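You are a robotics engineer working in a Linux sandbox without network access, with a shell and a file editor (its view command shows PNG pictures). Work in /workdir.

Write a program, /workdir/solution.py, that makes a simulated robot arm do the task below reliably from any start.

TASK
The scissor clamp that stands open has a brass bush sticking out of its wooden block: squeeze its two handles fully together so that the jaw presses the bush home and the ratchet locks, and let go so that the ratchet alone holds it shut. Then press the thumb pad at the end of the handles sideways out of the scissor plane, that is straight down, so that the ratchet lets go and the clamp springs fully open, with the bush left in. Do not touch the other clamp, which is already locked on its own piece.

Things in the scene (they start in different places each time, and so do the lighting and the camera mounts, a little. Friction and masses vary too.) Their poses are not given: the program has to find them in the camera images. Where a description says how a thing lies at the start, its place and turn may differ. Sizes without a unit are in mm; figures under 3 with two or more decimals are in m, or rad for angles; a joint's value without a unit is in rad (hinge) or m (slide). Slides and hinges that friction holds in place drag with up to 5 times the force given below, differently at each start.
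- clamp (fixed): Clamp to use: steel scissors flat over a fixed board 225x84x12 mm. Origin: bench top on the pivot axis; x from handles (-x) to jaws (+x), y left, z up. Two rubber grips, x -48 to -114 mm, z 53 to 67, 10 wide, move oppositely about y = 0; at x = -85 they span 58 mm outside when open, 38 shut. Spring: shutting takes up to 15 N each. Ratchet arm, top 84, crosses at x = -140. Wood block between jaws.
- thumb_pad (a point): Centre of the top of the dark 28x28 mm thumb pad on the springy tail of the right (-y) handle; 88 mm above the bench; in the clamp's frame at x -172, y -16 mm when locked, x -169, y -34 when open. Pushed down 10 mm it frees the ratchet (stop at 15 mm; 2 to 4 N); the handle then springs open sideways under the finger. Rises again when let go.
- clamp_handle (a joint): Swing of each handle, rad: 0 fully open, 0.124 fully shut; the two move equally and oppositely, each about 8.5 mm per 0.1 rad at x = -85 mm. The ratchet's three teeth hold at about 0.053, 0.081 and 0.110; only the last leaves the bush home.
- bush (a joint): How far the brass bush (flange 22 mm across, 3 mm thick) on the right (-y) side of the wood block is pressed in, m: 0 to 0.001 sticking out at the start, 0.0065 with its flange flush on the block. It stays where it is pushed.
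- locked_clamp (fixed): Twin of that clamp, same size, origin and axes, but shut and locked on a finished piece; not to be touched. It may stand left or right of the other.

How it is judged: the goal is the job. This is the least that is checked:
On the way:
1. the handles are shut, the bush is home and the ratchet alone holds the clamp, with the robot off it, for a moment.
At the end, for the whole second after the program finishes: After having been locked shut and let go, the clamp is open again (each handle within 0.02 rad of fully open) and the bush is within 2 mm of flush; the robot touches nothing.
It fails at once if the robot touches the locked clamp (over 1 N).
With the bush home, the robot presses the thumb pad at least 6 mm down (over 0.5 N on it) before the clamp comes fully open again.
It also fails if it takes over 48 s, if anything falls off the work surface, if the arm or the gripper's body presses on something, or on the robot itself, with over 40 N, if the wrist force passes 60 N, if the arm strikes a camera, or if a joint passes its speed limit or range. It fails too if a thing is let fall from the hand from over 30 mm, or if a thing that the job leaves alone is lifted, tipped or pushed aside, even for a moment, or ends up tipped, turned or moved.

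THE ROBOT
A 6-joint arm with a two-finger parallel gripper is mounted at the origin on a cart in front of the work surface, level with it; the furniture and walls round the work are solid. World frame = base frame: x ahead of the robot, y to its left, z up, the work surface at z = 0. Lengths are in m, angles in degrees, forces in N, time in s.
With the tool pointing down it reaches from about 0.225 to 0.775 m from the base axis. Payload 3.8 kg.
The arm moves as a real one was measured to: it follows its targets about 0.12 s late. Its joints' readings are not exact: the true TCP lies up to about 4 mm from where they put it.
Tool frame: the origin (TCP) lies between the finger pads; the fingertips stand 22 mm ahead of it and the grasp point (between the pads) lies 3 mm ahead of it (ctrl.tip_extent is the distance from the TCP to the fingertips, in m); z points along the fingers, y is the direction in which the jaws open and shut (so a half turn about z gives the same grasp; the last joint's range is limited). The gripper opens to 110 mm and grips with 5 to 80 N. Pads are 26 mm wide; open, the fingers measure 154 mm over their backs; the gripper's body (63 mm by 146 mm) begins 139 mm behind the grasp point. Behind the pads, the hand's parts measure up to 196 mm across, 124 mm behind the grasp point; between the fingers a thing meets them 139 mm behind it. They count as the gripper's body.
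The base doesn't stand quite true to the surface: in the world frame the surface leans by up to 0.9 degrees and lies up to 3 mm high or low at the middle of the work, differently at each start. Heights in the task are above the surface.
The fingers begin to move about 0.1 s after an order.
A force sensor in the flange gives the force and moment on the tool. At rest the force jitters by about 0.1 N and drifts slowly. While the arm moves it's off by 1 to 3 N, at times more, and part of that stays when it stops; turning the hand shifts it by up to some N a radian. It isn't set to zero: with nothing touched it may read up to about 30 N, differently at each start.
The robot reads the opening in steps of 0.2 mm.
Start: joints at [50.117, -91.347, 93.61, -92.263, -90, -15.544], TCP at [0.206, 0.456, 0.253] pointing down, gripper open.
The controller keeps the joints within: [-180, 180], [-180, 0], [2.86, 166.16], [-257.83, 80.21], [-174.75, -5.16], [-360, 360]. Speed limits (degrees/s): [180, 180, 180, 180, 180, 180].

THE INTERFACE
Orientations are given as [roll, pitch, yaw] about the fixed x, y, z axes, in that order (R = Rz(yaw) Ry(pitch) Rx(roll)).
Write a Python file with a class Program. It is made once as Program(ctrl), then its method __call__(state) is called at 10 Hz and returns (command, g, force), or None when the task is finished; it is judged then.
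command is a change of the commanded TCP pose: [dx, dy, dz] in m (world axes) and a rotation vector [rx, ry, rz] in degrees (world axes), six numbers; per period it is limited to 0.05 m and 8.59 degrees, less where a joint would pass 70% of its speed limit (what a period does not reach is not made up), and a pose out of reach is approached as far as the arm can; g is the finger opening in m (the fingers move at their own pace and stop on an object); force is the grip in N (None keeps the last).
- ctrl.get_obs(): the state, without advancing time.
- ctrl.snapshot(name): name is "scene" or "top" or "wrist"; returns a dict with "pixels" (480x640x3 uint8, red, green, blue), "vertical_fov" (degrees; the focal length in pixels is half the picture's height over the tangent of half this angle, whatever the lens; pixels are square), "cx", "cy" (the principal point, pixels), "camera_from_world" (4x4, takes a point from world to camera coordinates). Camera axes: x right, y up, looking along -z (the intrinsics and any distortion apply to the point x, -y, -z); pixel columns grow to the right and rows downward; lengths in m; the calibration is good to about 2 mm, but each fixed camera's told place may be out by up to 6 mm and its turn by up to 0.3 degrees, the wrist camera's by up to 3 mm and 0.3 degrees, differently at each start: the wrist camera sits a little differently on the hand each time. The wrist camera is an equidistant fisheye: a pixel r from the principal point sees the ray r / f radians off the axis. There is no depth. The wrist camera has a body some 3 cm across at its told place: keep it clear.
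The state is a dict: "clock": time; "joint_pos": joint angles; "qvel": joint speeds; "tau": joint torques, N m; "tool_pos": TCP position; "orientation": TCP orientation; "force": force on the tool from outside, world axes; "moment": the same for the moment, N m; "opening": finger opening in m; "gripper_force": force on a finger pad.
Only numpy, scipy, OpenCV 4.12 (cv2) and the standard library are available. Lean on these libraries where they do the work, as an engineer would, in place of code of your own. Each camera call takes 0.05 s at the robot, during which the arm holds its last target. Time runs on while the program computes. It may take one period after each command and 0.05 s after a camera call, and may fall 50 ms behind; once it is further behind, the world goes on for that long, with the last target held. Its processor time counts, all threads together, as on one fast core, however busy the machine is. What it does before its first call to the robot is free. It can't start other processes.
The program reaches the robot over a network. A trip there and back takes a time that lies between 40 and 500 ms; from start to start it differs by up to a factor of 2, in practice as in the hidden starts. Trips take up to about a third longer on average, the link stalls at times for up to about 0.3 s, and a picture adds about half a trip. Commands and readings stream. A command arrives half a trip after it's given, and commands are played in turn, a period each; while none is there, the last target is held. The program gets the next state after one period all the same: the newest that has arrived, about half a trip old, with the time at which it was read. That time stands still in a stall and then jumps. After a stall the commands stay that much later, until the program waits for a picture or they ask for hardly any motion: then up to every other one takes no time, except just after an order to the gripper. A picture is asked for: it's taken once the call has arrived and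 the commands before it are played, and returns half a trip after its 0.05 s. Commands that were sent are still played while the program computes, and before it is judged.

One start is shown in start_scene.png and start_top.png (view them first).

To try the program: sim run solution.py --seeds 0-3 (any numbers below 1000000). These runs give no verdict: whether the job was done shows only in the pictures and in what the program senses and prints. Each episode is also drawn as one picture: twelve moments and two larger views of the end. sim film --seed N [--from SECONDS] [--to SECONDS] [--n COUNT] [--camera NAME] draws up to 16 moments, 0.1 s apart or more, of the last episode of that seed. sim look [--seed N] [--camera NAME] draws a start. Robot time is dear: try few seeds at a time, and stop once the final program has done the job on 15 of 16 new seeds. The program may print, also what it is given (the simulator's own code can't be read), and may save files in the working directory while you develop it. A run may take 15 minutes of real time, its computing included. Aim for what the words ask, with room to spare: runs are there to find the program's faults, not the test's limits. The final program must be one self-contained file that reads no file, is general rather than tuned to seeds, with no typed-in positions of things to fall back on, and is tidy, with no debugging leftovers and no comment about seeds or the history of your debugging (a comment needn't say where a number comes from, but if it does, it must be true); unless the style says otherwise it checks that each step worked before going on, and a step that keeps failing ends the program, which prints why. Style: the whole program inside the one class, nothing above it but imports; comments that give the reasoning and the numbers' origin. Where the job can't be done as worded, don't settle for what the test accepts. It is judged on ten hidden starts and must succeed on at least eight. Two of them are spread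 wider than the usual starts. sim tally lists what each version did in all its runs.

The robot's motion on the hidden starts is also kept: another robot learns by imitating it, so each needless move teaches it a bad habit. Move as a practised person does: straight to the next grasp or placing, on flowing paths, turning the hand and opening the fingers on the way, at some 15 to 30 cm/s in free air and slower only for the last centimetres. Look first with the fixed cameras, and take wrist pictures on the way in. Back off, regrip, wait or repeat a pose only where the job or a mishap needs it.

View /workdir/start_scene.png

View /workdir/start_top.png

```bash
cd /workdir; ls -la; sim --help; sim run --help; sim look --help; sim film --help; nproc; python3 -c "import cv2,scipy,numpy;print(cv2.__version__,scipy.__version__,numpy.__version__)"
```

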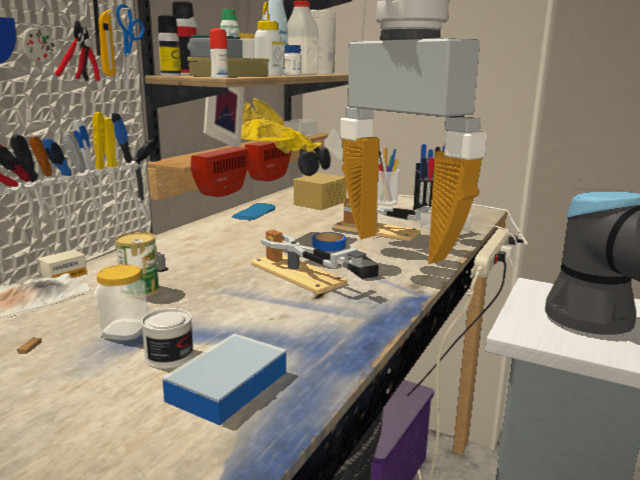

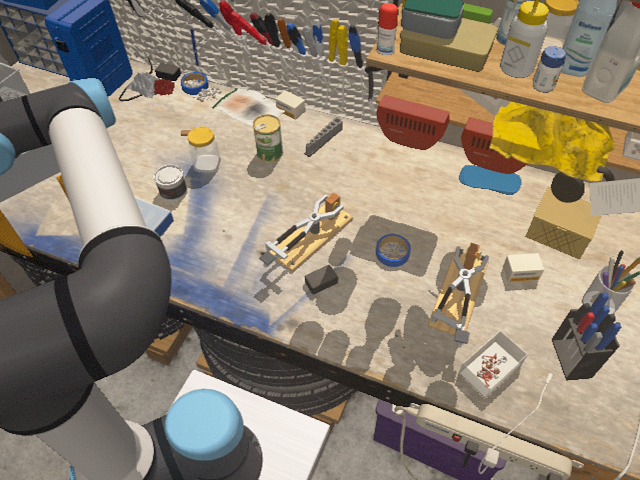

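```text
total 1044
drwxr-xr-x  3 agent agent   4096 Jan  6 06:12 .
drwxr-xr-x 23 root  root    4096 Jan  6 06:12 ..
drwxr-xr-x  2 agent agent   4096 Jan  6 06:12 pics
-rw-r--r--  1 agent agent 479863 Jan  1  1970 start_scene.png
-rw-r--r--  1 agent agent 569545 Jan  1  1970 start_top.png
usage: sim [-h] {run,look,film,tally} ...

positional arguments:
  {run,look,film,tally}

options:
  -h, --help            show this help message and exit
usage: sim run [-h] [--seeds SEEDS] [--film] program

positional arguments:
  program

options:
  -h, --help     show this help message and exit
  --seeds SEEDS
  --film
usage: sim look [-h] [--seed SEED] [--camera CAMERA]

options:
  -h, --help       show this help message and exit
  --seed SEED
  --camera CAMERA
usage: sim film [-h] [--seed SEED] [--from START] [--to STOP] [--n N]
                [--camera CAMERA]

options:
  -h, --help       show this help message and exit
  --seed SEED
  --from START
  --to STOP
  --n N
  --camera CAMERA
4
4.12.0 1.16.1 2.3.5
```

```bash
cd /workdir; for s in 1 2 3 4; do sim look --seed $s --camera top; done; sim look --seed 1 --camera wrist; sim look --seed 1; ls pics
```

```text
picture: /workdir/pics/look_1.png
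picture: /workdir/pics/look_2.png
picture: /workdir/pics/look_3.png
picture: /workdir/pics/look_4.png
picture: /workdir/pics/look_5.png
picture: /workdir/pics/look_6.png
look_1.png
look_2.png
look_3.png
look_4.png
look_5.png
look_6.png
```

```bash
cd /workdir; python3 -c "
import cv2,numpy as np
I=[cv2.imread(f'pics/look_{i}.png') for i in range(1,7)]
print([i.shape for i in I])
cv2.imwrite('m.png',np.vstack([np.hstack(I[:2]),np.hstack(I[2:4])]))
"
```

View /workdir/m.png

View /workdir/pics/look_5.png

View /workdir/pics/look_6.png

```text
[(480, 640, 3), (480, 640, 3), (480, 640, 3), (480, 640, 3), (480, 640, 3), (480, 640, 3)]
```

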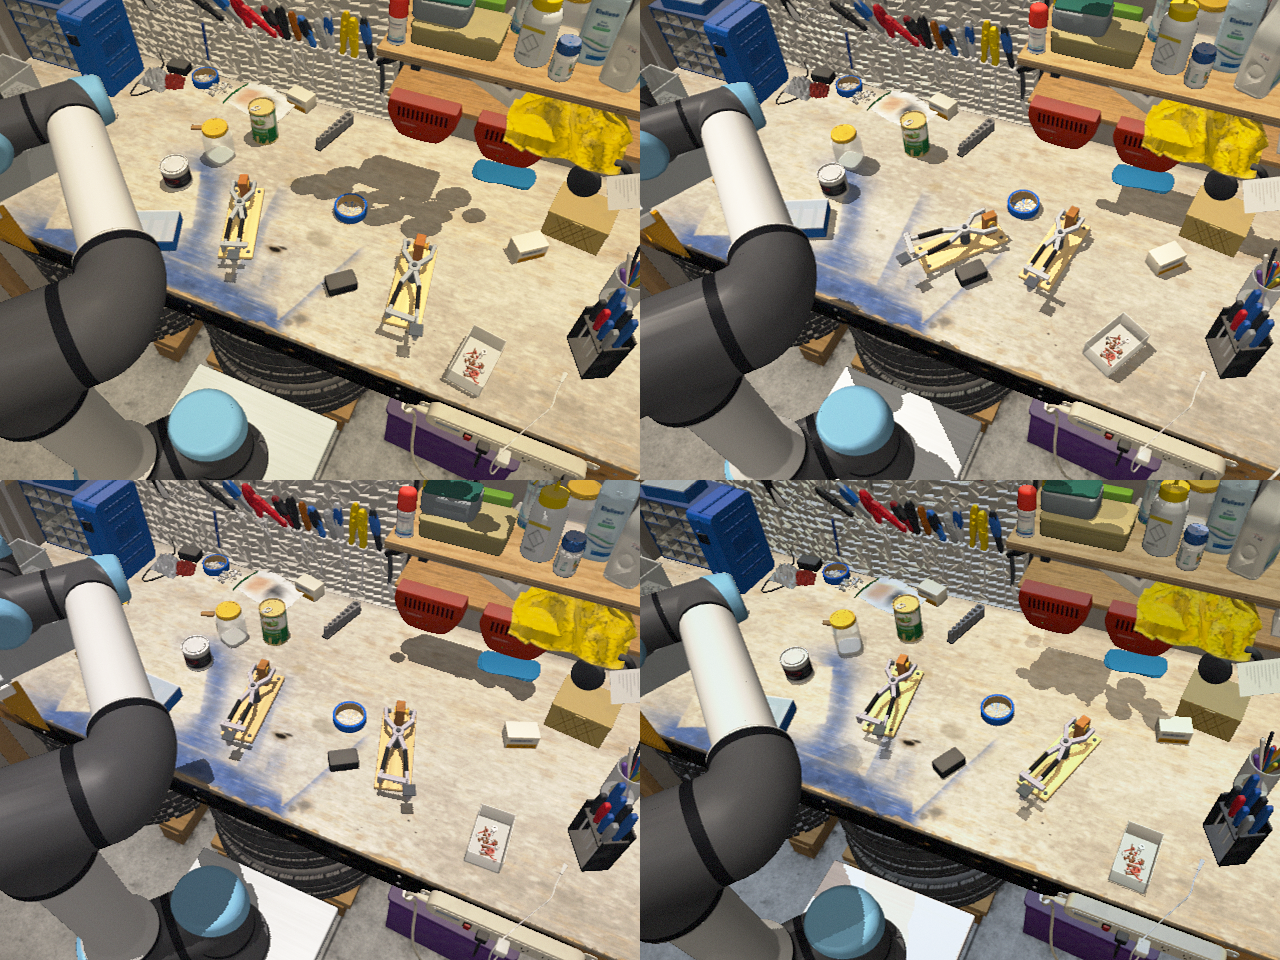

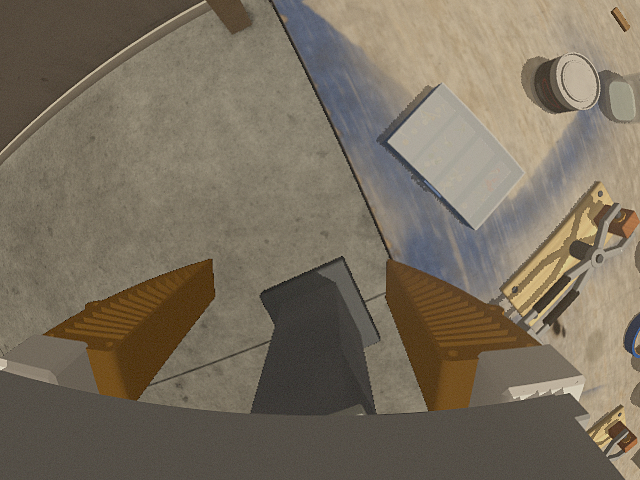

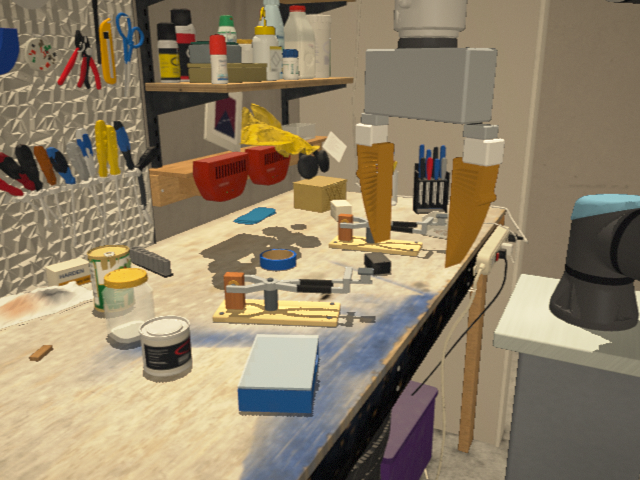

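```bash
cd /workdir; mkdir -p data; cat > grab.py <<'E'
import numpy as np, pickle, time, os
class Program:
    def __init__(s,c):
        s.c=c
    def __call__(s,st):
        d={n:s.c.snapshot(n) for n in ('top','scene','wrist')}
        d['st']=st
        k=len([f for f in os.listdir('/workdir/data') if f.startswith('g')])
        pickle.dump(d,open(f'/workdir/data/g{k}.pkl','wb'))
        print(k,st,s.c.tip_extent,[a for a in dir(s.c) if a[0]!='_'], s.c.get_obs()['clock'])
        for n in ('top','scene','wrist'):
            print(n,{a:b for a,b in d[n].items() if a!='pixels'})
        return None
E
time sim run grab.py --seeds 0-1; ls data
```

```text
seed 0: ran (1.89 s)
  peaks (forces smoothed over 0.04 s; joint_speed as a share of its limit): {'wrist_N': 0.03, 'joint_speed': 0.0}
  printed:
    1 {'clock': 0.0, 'joint_pos': array([ 50.11547242, -91.34711964,  93.61259477, -92.26293538,
           -90.00021046, -15.54755355]), 'qvel': array([ 0.04510511, -0.02133972, -0.0851245 , -0.08059691, -0.05956056,
           -0.0241306 ]), 'tau': array([-2.85394753e-02, -2.38790374e+01, -2.45404920e+01, -2.80552043e+00,
           -1.63439881e-02,  4.47681312e-03]), 'tool_pos': array([0.2060563 , 0.45554334, 0.25308246]), 'orientation': array([ 1.79999522e+02, -2.50321605e-03, -1.14336974e+02]), 'force': array([  5.39769463,  10.08876872, -16.88046838]), 'moment': array([ 0.45072243, -0.06196327,  0.10803886]), 'gripper_force': 0.0, 'opening': 0.11058000000000001} 0.022 ['PlanningError', 'get_obs', 'snapshot', 'tip_extent'] 0.5417
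    top {'vertical_fov': 45.656278326848046, 'cx': 338.1576189583591, 'cy': 243.66571929436532, 'camera_from_world': array([[ 0.41052472, -0.91183893, -0.00438324, -0.20772493],
           [ 0.7125008 ,  0.31777222,  0.62559047, -0.4342746 ],
           [-0.56904487, -0.25994341,  0.78013932, -1.07494594],
           [ 0.        ,  0.        ,  0.        ,  1.        ]])}
    scene {'vertical_fov': 46.43381950559928, 'cx': 329.1002773758072, 'cy': 238.45604362793236, 'camera_from_world': array([[-0.9113982 , -0.41064143, -0.02696176,  0.44566073],
           [ 0.10092067, -0.28654291,  0.9527372 , -0.12858416],
           [-0.39895907,  0.86560197,  0.3025969 , -1.03831807],
           [ 0.        ,  0.        ,  0.        ,  1.        ]])}
    wrist {'vertical_fov': 65.70646984690485, 'cx': 328.73815704696574, 'cy': 240.44191053469697, 'camera_from_world': array([[ 0.91096768, -0.4124743 , -0.00168479, -0.01633769],
           [ 0.40212856,  0.88901307, -0.2189712 , -0.45939025],
           [ 0.0918178 ,  0.19879818,  0.97572987, -0.56656384],
           [ 0.        ,  0.        ,  0.        ,  1.        ]])}
seed 1: ran (1.87 s)
  peaks (forces smoothed over 0.04 s; joint_speed as a share of its limit): {'wrist_N': 0.03, 'joint_speed': 0.0}
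  printed:
    0 {'clock': 0.0, 'joint_pos': array([ 50.11684752, -91.34574455,  93.60984457, -92.26431048,
           -89.99952291, -15.54342825]), 'qvel': array([-0.01911865,  0.02949039, -0.09528599, -0.04126515,  0.10594944,
            0.06418293]), 'tau': array([-3.53141062e-01, -2.32569605e+01, -2.45854178e+01, -2.84267343e+00,
           -1.30223885e-02,  1.03487094e-02]), 'tool_pos': array([0.20605903, 0.45557062, 0.2530969 ]), 'orientation': array([ 1.79999597e+02,  3.30607399e-04, -1.14339724e+02]), 'force': array([ 1.42348049, -9.82154677, -4.35835117]), 'moment': array([ 0.01375517, -0.04911711,  0.12911269]), 'gripper_force': 0.0, 'opening': 0.11058000000000001} 0.022 ['PlanningError', 'get_obs', 'snapshot', 'tip_extent'] 0.5417
    top {'vertical_fov': 45.656278326848046, 'cx': 338.1576189583591, 'cy': 243.66571929436532, 'camera_from_world': array([[ 0.3980034 , -0.91717308, -0.01966815, -0.20090571],
           [ 0.74026624,  0.30842471,  0.59739442, -0.41244479],
           [-0.54184793, -0.25232468,  0.80170635, -1.08703886],
           [ 0.        ,  0.        ,  0.        ,  1.        ]])}
    scene {'vertical_fov': 46.43381950559928, 'cx': 329.1002773758072, 'cy': 238.45604362793236, 'camera_from_world': array([[-0.89736878, -0.44122062,  0.00732418,  0.49143401],
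           [ 0.14125411, -0.2714838 ,  0.95202092, -0.13755627],
           [-0.41806286,  0.85534841,  0.30594531, -1.03805939],
           [ 0.        ,  0.        ,  0.        ,  1.        ]])}
    wrist {'vertical_fov': 65.70646984690485, 'cx': 328.73815704696574, 'cy': 240.44191053469697, 'camera_from_world': array([[ 0.91096787, -0.41247388, -0.00168476, -0.01633721],
           [ 0.40212816,  0.88901327, -0.21897113, -0.45939036],
           [ 0.09181765,  0.19879817,  0.97572988, -0.56656377],
           [ 0.        ,  0.        ,  0.        ,  1.        ]])}
2 run
g0.pkl
g1.pkl

real	0m9.383s
user	0m0.044s
sys	0m0.007s
```

```bash
cd /workdir; cat > u.py <<'E'
import numpy as np,cv2,pickle
from scipy.spatial.transform import Rotation as Rot
def proj(s,P,fish=False):
    T=s['camera_from_world'];f=240/np.tan(np.radians(s['vertical_fov'])/2)
    q=P@T[:3,:3].T+T[:3,3];x,y,z=q[...,0],-q[...,1],-q[...,2]
    if fish:
        r=np.hypot(x,y)+1e-12;k=np.arctan2(r,z)/r
    else:k=1/z
    return np.stack([s['cx']+f*k*x,s['cy']+f*k*y],-1)
def ortho(s,z,x0,x1,y0,y1,res,fish=False):
    X,Y=np.meshgrid(np.arange(x1,x0,-res),np.arange(y1,y0,-res),indexing='ij')
    uv=proj(s,np.stack([X,Y,X*0+z],-1),fish).astype(np.float32)
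    return cv2.remap(s['pixels'],uv[...,0],uv[...,1],cv2.INTER_CUBIC)
E
python3 -c "
from u import *
O=[]
for k in (0,1):
    d=pickle.load(open(f'data/g{k}.pkl','rb'))
    for n in ('top','scene'):print(np.linalg.inv(d[n]['camera_from_world'])[:3,3])
    R=Rot.from_euler('xyz',d['st']['orientation'],degrees=True).as_matrix();H=np.eye(4);H[:3,:3]=R;H[:3,3]=d['st']['tool_pos']
    print(np.linalg.inv(H)@np.linalg.inv(d['wrist']['camera_from_world']))
    O.append(ortho(d['top'],.06,.25,.75,-.45,.45,.0007))
cv2.imwrite('m.png',np.vstack(O)[...,::-1])
"
```

View /workdir/m.png

```text
[-0.20372965 -0.33134387  1.11392672]
[0.02645384 1.06738897 0.4449465 ]
[[ 3.60377323e-04 -9.75730075e-01 -2.18976462e-01 -7.22928654e-02]
 [-9.99998528e-01  1.57511952e-05 -1.71591824e-03 -1.73215499e-02]
 [ 1.67772218e-03  2.18976758e-01 -9.75728633e-01 -1.99095259e-01]
 [ 0.00000000e+00  0.00000000e+00  0.00000000e+00  1.00000000e+00]]
[-0.21699526 -0.33083639  1.10937514]
[0.00490478 1.04493205 0.44871454]
[[ 4.08757521e-04 -9.75740887e-01 -2.18928194e-01 -7.23080955e-02]
 [-9.99998511e-01 -3.18144329e-05 -1.72528838e-03 -1.73167668e-02]
 [ 1.67646934e-03  2.18928573e-01 -9.75739447e-01 -1.99113340e-01]
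 [ 0.00000000e+00  0.00000000e+00  0.00000000e+00  1.00000000e+00]]
```

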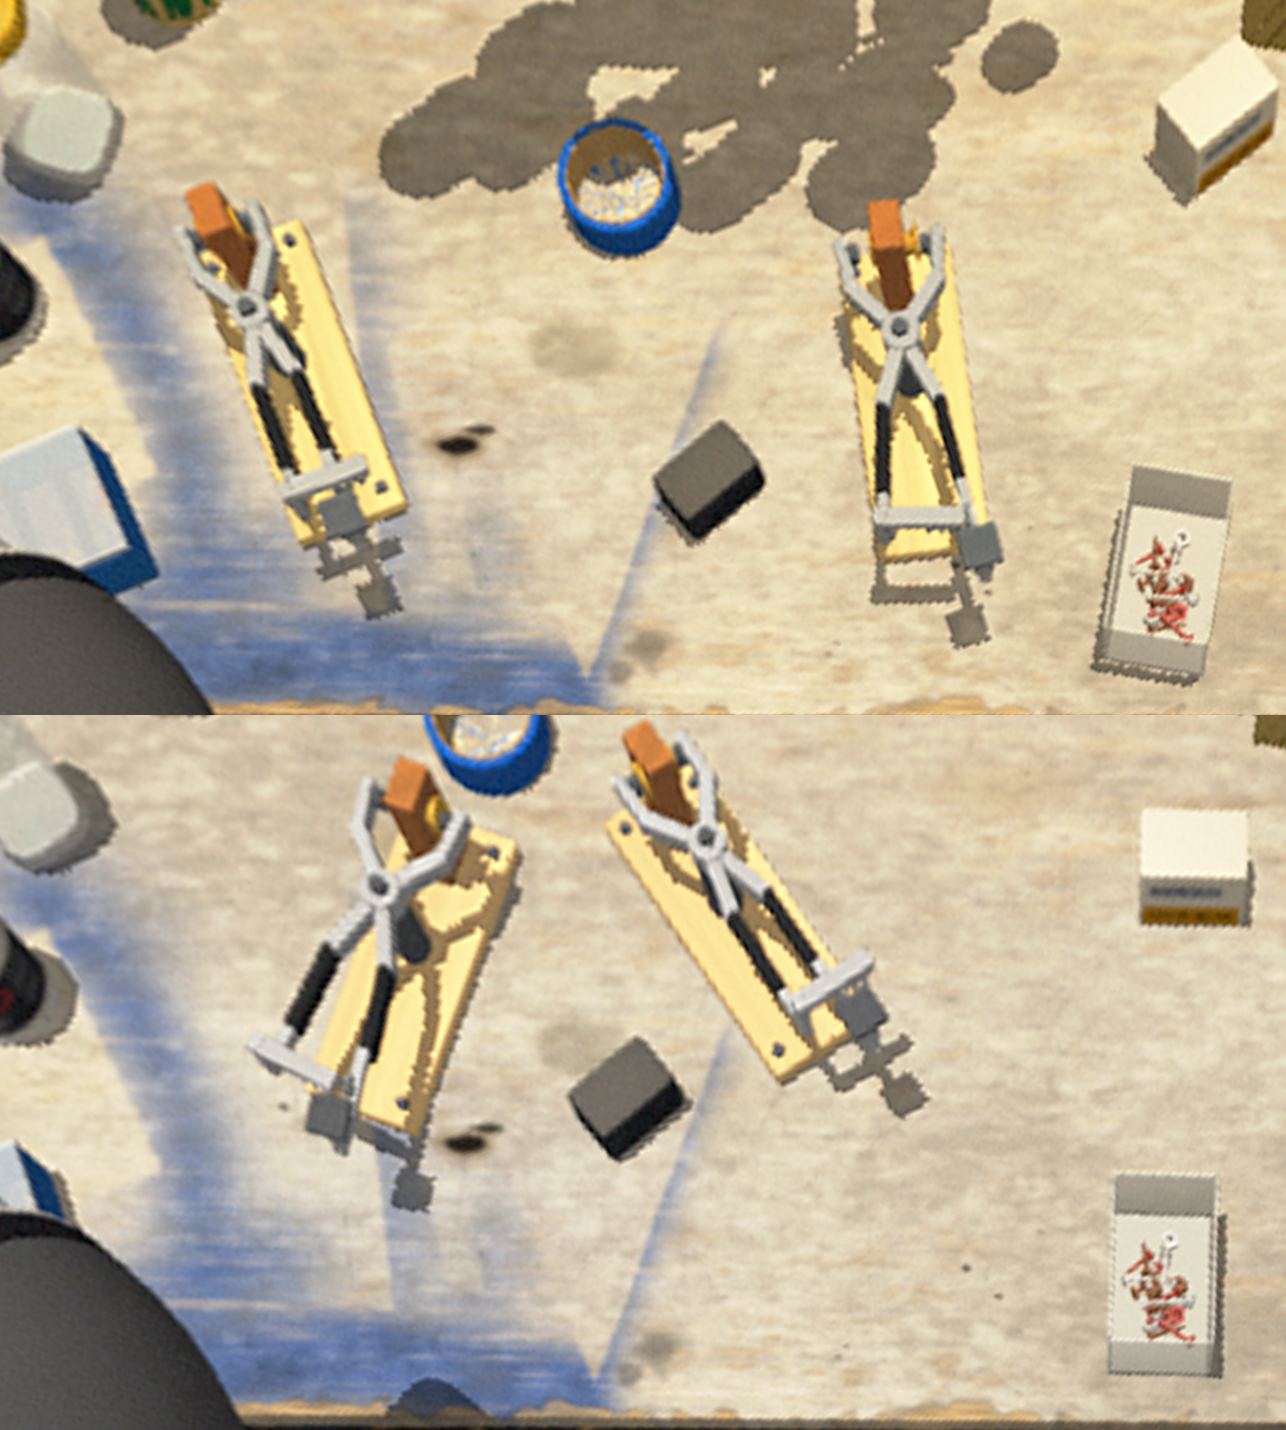

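```bash
cd /workdir; cat > ex1.py <<'E'
import numpy as np, pickle
from scipy.spatial.transform import Rotation as Rot
class Program:
    def __init__(s,c):
        s.c=c; s.gen=None; s.g=0.11; s.f=20; s.pics=[]; s.log=[]
    def __call__(s,st):
        s.st=st
        if s.gen is None:
            s.p=st['tool_pos'].copy(); s.yaw=st['orientation'][2]; s.gen=s.run()
        s.log.append((dict(st),s.p.copy(),s.g))
        return next(s.gen,None)
    def step(s,p,yaw):
        d=np.r_[p-s.p,0,0,yaw-s.yaw]; s.p=p.copy(); s.yaw=yaw
        return d,s.g,s.f
    def mv(s,p,yaw,T):
        p0,y0=s.p.copy(),s.yaw;n=int(round(T*10))
        for i in range(1,n+1):
            u=i/n;u=u*u*(3-2*u)
            yield s.step(p0+(p-p0)*u,y0+(yaw-y0)*u)
    def wait(s,T):
        for i in range(int(T*10)): yield s.step(s.p,s.yaw)
    def pic(s,tag,names=('wrist',)):
        yield from s.wait(.4)
        for n in names: s.pics.append((tag,n,s.c.snapshot(n),s.c.get_obs()))
    def run(s):
        psi=np.radians(-16);o=np.array([.629,.183,0]);R=Rot.from_euler('z',psi).as_matrix()
        W=lambda x,y,z:o+R@np.array([x,y,z])/1000
        Y=-180-16
        yield from s.pic('start',('wrist','top','scene'))
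        yield from s.mv(W(-85,80,170),Y,2.2); yield from s.pic('left')
        yield from s.mv(W(-85,-100,150),Y,1.2); yield from s.pic('right')
        yield from s.mv(W(-200,0,140),Y,1.2); yield from s.pic('back')
        yield from s.mv(W(-85,0,150),Y,1.); yield from s.pic('above')
        s.g=.09
        yield from s.mv(W(-85,0,63),Y,1.); yield from s.pic('down',('wrist','scene'))
        s.g=0.02;s.f=30
        yield from s.wait(2); yield from s.pic('shut',('wrist','scene'))
        s.g=.07
        yield from s.wait(.6); yield from s.pic('rel')
        yield from s.mv(W(-85,0,130),Y,1.); yield from s.pic('up')
        s.g=0
        yield from s.mv(W(-172,-22,125),Y,1.); yield from s.pic('overpad',('wrist','scene'))
        f0=s.st['force'].copy()
        for i in range(35):
            yield s.step(s.p-[0,0,.001],Y)
            if s.st['force'][2]-f0[2]>8:break
        yield from s.pic('pressed',('wrist','scene'))
        yield from s.mv(W(-172,-22,140),Y,1.); yield from s.pic('end')
        pickle.dump((s.pics,s.log),open('/workdir/data/ex1.pkl','wb'))
E
sim run ex1.py --seeds 0; python3 -c "
from u import *
np.set_printoptions(precision=1,suppress=True,linewidth=200)
P,L=pickle.load(open('data/ex1.pkl','rb'))
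for i,(t,n,s,o) in enumerate(P):
    cv2.imwrite(f'data/{t}_{n}.png',s['pixels'][...,::-1]);print(t,n,o['clock'])
R=Rot.from_euler('z',-16,degrees=True).as_matrix();o=np.array([.629,.183,0])
for st,p,g in L[80:]:print('%.2f'%st['clock'],(p-o)@R*1000,(st['tool_pos']-o)@R*1000,(st['force']-L[0][0]['force'])@R,g,'%.1f %.1f'%(st['opening']*1000,st['gripper_force']))
"
```

```text
seed 0: ran (23.83 s)
  peaks (forces smoothed over 0.04 s; joint_speed as a share of its limit): {'wrist_N': 17.99, 'joint_speed': 0.18}
seed 0 drawn, picture: /workdir/pics/film_3_0.png
1 run
start wrist 0.5667
start top 0.7167
start scene 0.9417
left wrist 3.7583
right wrist 5.5667
back wrist 7.3583
above wrist 8.9417
down wrist 10.55
down scene 10.7583
shut wrist 13.35
shut scene 13.5417
rel wrist 14.7417
up wrist 16.3417
overpad wrist 17.95
overpad scene 18.1333
pressed wrist 20.5167
pressed scene 20.7333
end wrist 22.4917
9.33 [-85.   -0.  119.4] [-84.8   0.1 142.3] [ 8.  -5.1  0.4] 0.09 90.6 0.0
9.44 [-85.   -0.  106.5] [-84.8   0.1 132.7] [ 7.  -5.1  1.4] 0.09 90.1 0.0
9.55 [-85.   -0.   93.6] [-84.8   0.1 120.5] [ 7.5 -5.4 -0. ] 0.09 90.1 0.0
9.64 [-85.   -0.   81.8] [-85.    0.  109.7] [ 8.9 -6.3  0.6] 0.09 90.1 0.0
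9.75 [-85.  -0.  72.] [-84.9   0.1  97.1] [ 7.5 -6.2  0.1] 0.09 90.1 0.0
9.85 [-85.   -0.   65.4] [-85.    0.   85.3] [ 7.6 -5.3  0.4] 0.09 90.1 0.0
9.94 [-85.  -0.  63.] [-85.  -0.  76.] [ 7.3 -5.1 -0.9] 0.09 90.1 0.0
10.05 [-85.  -0.  63.] [-85.1  -0.   67.8] [ 7.  -4.6 -0.9] 0.09 90.1 0.0
10.14 [-85.  -0.  63.] [-85.1  -0.   64.4] [ 7.7 -4.7 -0.6] 0.09 90.1 0.0
10.25 [-85.  -0.  63.] [-85.1   0.   63.2] [ 7.5 -5.5  0.2] 0.09 90.1 0.0
10.35 [-85.  -0.  63.] [-85.    0.   63.1] [ 7.9 -5.7 -0. ] 0.09 90.1 0.0
10.86 [-85.  -0.  63.] [-85.   0.  63.] [ 7.9 -5.5  0.2] 0.02 90.1 0.0
10.96 [-85.  -0.  63.] [-85.   0.  63.] [ 7.8 -5.5 -0. ] 0.02 88.3 0.0
11.06 [-85.  -0.  63.] [-85.   0.  63.] [ 8.3 -5.6 -0.3] 0.02 57.8 1.7
11.16 [-85.  -0.  63.] [-86.6   0.3  62.7] [-7.5 -6.5  8.4] 0.02 35.0 30.0
11.26 [-85.  -0.  63.] [-86.6   0.3  62.8] [-7.9 -6.3  8.1] 0.02 35.0 30.0
11.34 [-85.  -0.  63.] [-86.6   0.3  62.8] [-7.9 -5.9  7.9] 0.02 35.0 30.0
11.45 [-85.  -0.  63.] [-86.5   0.3  62.8] [-8.1 -6.   8. ] 0.02 35.0 30.0
11.56 [-85.  -0.  63.] [-86.6   0.3  62.8] [-7.9 -6.2  8.2] 0.02 35.0 30.0
11.66 [-85.  -0.  63.] [-86.5   0.3  62.8] [-7.9 -6.1  8.2] 0.02 35.0 30.0
11.76 [-85.  -0.  63.] [-86.5   0.3  62.8] [-8.  -5.9  8. ] 0.02 35.0 30.0
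11.86 [-85.  -0.  63.] [-86.6   0.3  62.8] [-7.9 -5.7  8.3] 0.02 35.0 30.0
11.96 [-85.  -0.  63.] [-86.5   0.3  62.8] [-7.8 -6.   8. ] 0.02 35.0 30.0
12.05 [-85.  -0.  63.] [-86.5   0.3  62.8] [-8.1 -6.1  8. ] 0.02 35.0 30.0
12.16 [-85.  -0.  63.] [-86.6   0.3  62.8] [-8.  -5.8  8. ] 0.02 35.0 30.0
12.26 [-85.  -0.  63.] [-86.6   0.3  62.8] [-7.7 -5.9  8. ] 0.02 35.0 30.0
12.33 [-85.  -0.  63.] [-86.6   0.3  62.8] [-7.7 -5.8  8.2] 0.02 35.0 30.0
12.46 [-85.  -0.  63.] [-86.6   0.3  62.8] [-8.1 -6.   7.9] 0.02 35.0 30.0
12.56 [-85.  -0.  63.] [-86.6   0.3  62.8] [-7.9 -6.   8. ] 0.02 35.0 30.0
12.65 [-85.  -0.  63.] [-86.6   0.3  62.8] [-7.8 -5.9  8.1] 0.02 35.0 30.0
12.76 [-85.  -0.  63.] [-86.6   0.3  62.8] [-7.8 -6.   8.2] 0.02 35.0 30.0
12.83 [-85.  -0.  63.] [-86.6   0.3  62.8] [-7.8 -6.   8.1] 0.02 35.0 30.0
12.96 [-85.  -0.  63.] [-86.5   0.3  62.8] [-7.7 -5.9  8.1] 0.02 35.0 30.0
13.04 [-85.  -0.  63.] [-86.6   0.3  62.8] [-7.9 -5.8  8.2] 0.02 35.0 30.0
13.16 [-85.  -0.  63.] [-86.6   0.3  62.8] [-7.9 -6.1  8.1] 0.02 35.0 30.0
13.62 [-85.  -0.  63.] [-86.6   0.3  62.7] [-7.8 -5.9  8.1] 0.07 35.0 30.0
13.74 [-85.  -0.  63.] [-86.5   0.3  62.8] [-5.4 -6.4  4.8] 0.07 36.5 7.4
13.82 [-85.  -0.  63.] [-85.2   0.1  63.1] [ 7.5 -5.5  0.1] 0.07 59.3 0.0
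13.94 [-85.  -0.  63.] [-85.    0.   63.1] [ 7.  -5.3  0.1] 0.07 69.2 0.0
14.04 [-85.  -0.  63.] [-85.   0.  63.] [ 7.  -5.1  0.1] 0.07 69.9 0.0
14.14 [-85.  -0.  63.] [-85.   0.  63.] [ 7.2 -5.3 -0.2] 0.07 69.9 0.0
14.24 [-85.  -0.  63.] [-85.   0.  63.] [ 7.2 -5.2  0.2] 0.07 69.9 0.0
14.33 [-85.  -0.  63.] [-85.   0.  63.] [ 7.1 -5.2  0.1] 0.07 69.9 0.0
14.43 [-85.  -0.  63.] [-85.   0.  63.] [ 7.3 -5.6 -0.2] 0.07 69.9 0.0
14.54 [-85.  -0.  63.] [-85.   0.  63.] [ 7.1 -5.4  0.1] 0.07 69.9 0.0
14.85 [-85.   -0.   64.9] [-85.  -0.  63.] [ 7.2 -5.5  0.2] 0.07 69.9 0.0
14.95 [-85.  -0.  70.] [-85.    0.   63.3] [ 7.  -5.3 -0.4] 0.07 69.9 0.0
15.04 [-85.   -0.   77.5] [-85.1  -0.   65. ] [ 6.8 -5.7 -0.7] 0.07 69.9 0.0
15.14 [-85.   -0.   86.6] [-85.1  -0.   69.4] [ 6.5 -5.5 -0.9] 0.07 69.9 0.0
15.24 [-85.   -0.   96.5] [-85.1  -0.   76.3] [ 8.  -4.8 -1.1] 0.07 69.9 0.0
15.35 [-85.   -0.  106.4] [-85.    0.   85.7] [ 7.9 -5.9 -1.3] 0.07 69.9 0.0
15.45 [-85.   -0.  115.5] [-85.    0.1  95.4] [ 7.7 -4.6  0. ] 0.07 69.9 0.0
15.55 [-85.  -0. 123.] [-84.9   0.  105.2] [ 7.6 -6.3 -0.9] 0.07 69.9 0.0
15.65 [-85.   -0.  128.1] [-84.9   0.1 114.2] [ 8.6 -5.9 -0.7] 0.07 69.9 0.0
15.75 [-85.  -0. 130.] [-84.9   0.1 121.7] [ 8.2 -5.5 -0.3] 0.07 69.9 0.0
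15.84 [-85.  -0. 130.] [-84.9   0.1 126.7] [ 7.2 -5.3  0.1] 0.07 69.9 0.0
15.94 [-85.  -0. 130.] [-84.9   0.1 129.3] [ 7.4 -4.7 -0.2] 0.07 69.9 0.0
16.05 [-85.  -0. 130.] [-85.    0.1 130. ] [ 7.2 -5.2 -0.4] 0.07 69.9 0.0
16.14 [-85.  -0. 130.] [-85.   0. 130.] [ 7.5 -5.  -0.4] 0.07 69.9 0.0
16.40 [-87.4  -0.6 129.9] [-85.    0.1 130. ] [ 7.2 -5.2 -0.5] 0 69.9 0.0
16.54 [-94.   -2.3 129.5] [-85.7  -0.1 130. ] [ 7.6 -5.  -0.4] 0 68.4 0.0
16.64 [-103.8   -4.8  128.9] [-88.5  -0.9 129.7] [ 7.8 -4.7 -0.1] 0 37.6 0.0
16.74 [-115.6   -7.7  128.2] [-94.7  -2.5 129.4] [ 8.1 -4.9 -0.1] 0 6.3 0.0
16.83 [-128.5  -11.   127.5] [-102.3   -4.4  129. ] [ 8.4 -4.8  0.1] 0 1.0 0.0
16.94 [-141.4  -14.3  126.8] [-113.7   -7.3  128.4] [ 8.2 -5.9 -0.8] 0 0.4 0.0
17.02 [-153.2  -17.2  126.1] [-122.9   -9.6  127.9] [ 7.6 -5.3  0.4] 0 0.4 0.0
17.14 [-163.   -19.7  125.5] [-138.7  -13.5  127. ] [ 7.7 -4.4  0.3] 0 0.4 0.0
17.22 [-169.6  -21.4  125.1] [-147.8  -15.8  126.5] [ 7.6 -5.7 -0.5] 0 0.4 0.0
17.34 [-172.  -22.  125.] [-160.5  -19.   125.8] [ 7.5 -5.9 -0.7] 0 0.4 0.0
17.44 [-172.  -22.  125.] [-167.5  -20.8  125.4] [ 7.  -6.3 -0.9] 0 0.4 0.0
17.54 [-172.  -22.  125.] [-170.9  -21.6  125.2] [ 7.3 -5.5 -0.6] 0 0.4 0.0
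17.64 [-172.  -22.  125.] [-171.8  -21.9  125.1] [ 7.6 -5.6 -1. ] 0 0.4 0.0
17.74 [-172.  -22.  125.] [-172.  -22.  125.] [ 7.1 -5.6 -0.8] 0 0.4 0.0
18.23 [-172.  -22.  124.] [-172.  -22.  125.] [ 7.4 -5.7 -0.7] 0 0.4 0.0
18.33 [-172.  -22.  123.] [-172.   -22.   124.8] [ 7.7 -5.8 -0.6] 0 0.4 0.0
18.38 [-172.  -22.  122.] [-172.   -22.   124.5] [ 7.4 -5.4 -0.2] 0 0.4 0.0
18.52 [-172.  -22.  121.] [-172.   -22.   123.2] [ 7.7 -5.7  0.1] 0 0.4 0.0
18.62 [-172.  -22.  120.] [-172.   -22.   122.2] [ 7.2 -5.2 -0.6] 0 0.4 0.0
18.73 [-172.  -22.  119.] [-172.  -22.  121.] [ 7.2 -5.2  0. ] 0 0.4 0.0
18.83 [-172.  -22.  118.] [-172.  -22.  120.] [ 7.2 -5.  -0. ] 0 0.4 0.0
18.92 [-172.  -22.  117.] [-172.   -22.   119.2] [ 8.  -5.5 -0.1] 0 0.4 0.0
19.03 [-172.  -22.  116.] [-172.  -22.  118.] [ 7.8 -5.7 -0.1] 0 0.4 0.0
19.13 [-172.  -22.  115.] [-172.   -22.   117.1] [ 8.  -5.5  0. ] 0 0.4 0.0
19.23 [-172.  -22.  114.] [-172.  -22.  116.] [ 7.3 -4.9  0.4] 0 0.4 0.0
19.33 [-172.  -22.  113.] [-172.  -22.  115.] [ 7.  -5.6  0.1] 0 0.4 0.4
19.43 [-172.  -22.  112.] [-172.   -21.9  114.1] [ 6.2 -5.4  2.5] 0 0.4 1.2
19.53 [-172.  -22.  111.] [-172.1  -21.9  113.1] [ 6.  -5.3  2.9] 0 0.4 1.4
19.63 [-172.  -22.  110.] [-172.1  -21.9  112.1] [ 5.7 -4.6  3.4] 0 0.4 1.5
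19.73 [-172.  -22.  109.] [-172.1  -21.9  111.2] [ 5.6 -5.1  3.9] 0 0.4 1.6
19.83 [-172.  -22.  108.] [-172.1  -21.9  110.3] [ 5.4 -5.4  4.2] 0 0.4 2.1
19.93 [-172.  -22.  107.] [-172.   -21.8  109.4] [ 4.5 -5.6  7.6] 0 0.4 3.8
20.03 [-172.  -22.  107.] [-171.9  -21.7  108.7] [ 3.4 -6.2 12.2] 0 0.4 6.0
20.13 [-172.  -22.  107.] [-171.8  -21.7  108.1] [ 1.8 -6.6 16.4] 0 0.4 8.0
20.23 [-172.  -22.  107.] [-171.8  -21.7  108. ] [ 1.7 -6.8 16.9] 0 0.4 8.4
20.33 [-172.  -22.  107.] [-171.8  -21.7  108. ] [ 1.5 -6.8 17.2] 0 0.4 8.4
20.83 [-172.   -22.   107.9] [-171.7  -21.7  108. ] [ 1.5 -7.  17.4] 0 0.4 8.4
20.93 [-172.   -22.   110.4] [-171.8  -21.7  108.1] [ 2.1 -6.8 15. ] 0 0.4 7.7
21.02 [-172.   -22.   114.1] [-171.8  -21.8  108.7] [ 3.6 -5.9 10.8] 0 0.4 5.4
21.12 [-172.   -22.   118.6] [-172.   -21.9  110.5] [ 7.2 -5.1  0.6] 0 0.4 0.4
21.23 [-172.   -22.   123.5] [-172.  -22.  114.] [ 8.2 -5.4 -0.2] 0 0.4 0.0
21.32 [-172.   -22.   128.4] [-172.   -22.   117.8] [ 7.4 -5.4 -0.5] 0 0.4 0.0
21.43 [-172.   -22.   132.9] [-172.  -22.  123.] [ 7.4 -4.9 -0.7] 0 0.4 0.0
21.52 [-172.   -22.   136.6] [-171.9  -22.   127.4] [ 7.  -4.9 -0.6] 0 0.4 0.0
21.63 [-172.   -22.   139.1] [-172.   -22.   132.2] [ 7.7 -5.4 -0.9] 0 0.4 0.0
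21.73 [-172.  -22.  140.] [-172.   -22.   135.7] [ 7.6 -5.3  0.1] 0 0.4 0.0
21.83 [-172.  -22.  140.] [-171.9  -22.   138.5] [ 7.8 -4.8  0.2] 0 0.4 0.0
21.93 [-172.  -22.  140.] [-172.   -22.   139.7] [ 7.6 -5.4  0.5] 0 0.4 0.0
22.03 [-172.  -22.  140.] [-172.  -22.  140.] [ 7.5 -5.2  0.1] 0 0.4 0.0
22.13 [-172.  -22.  140.] [-172.  -22.  140.] [ 7.4 -5.4 -0.1] 0 0.4 0.0
```

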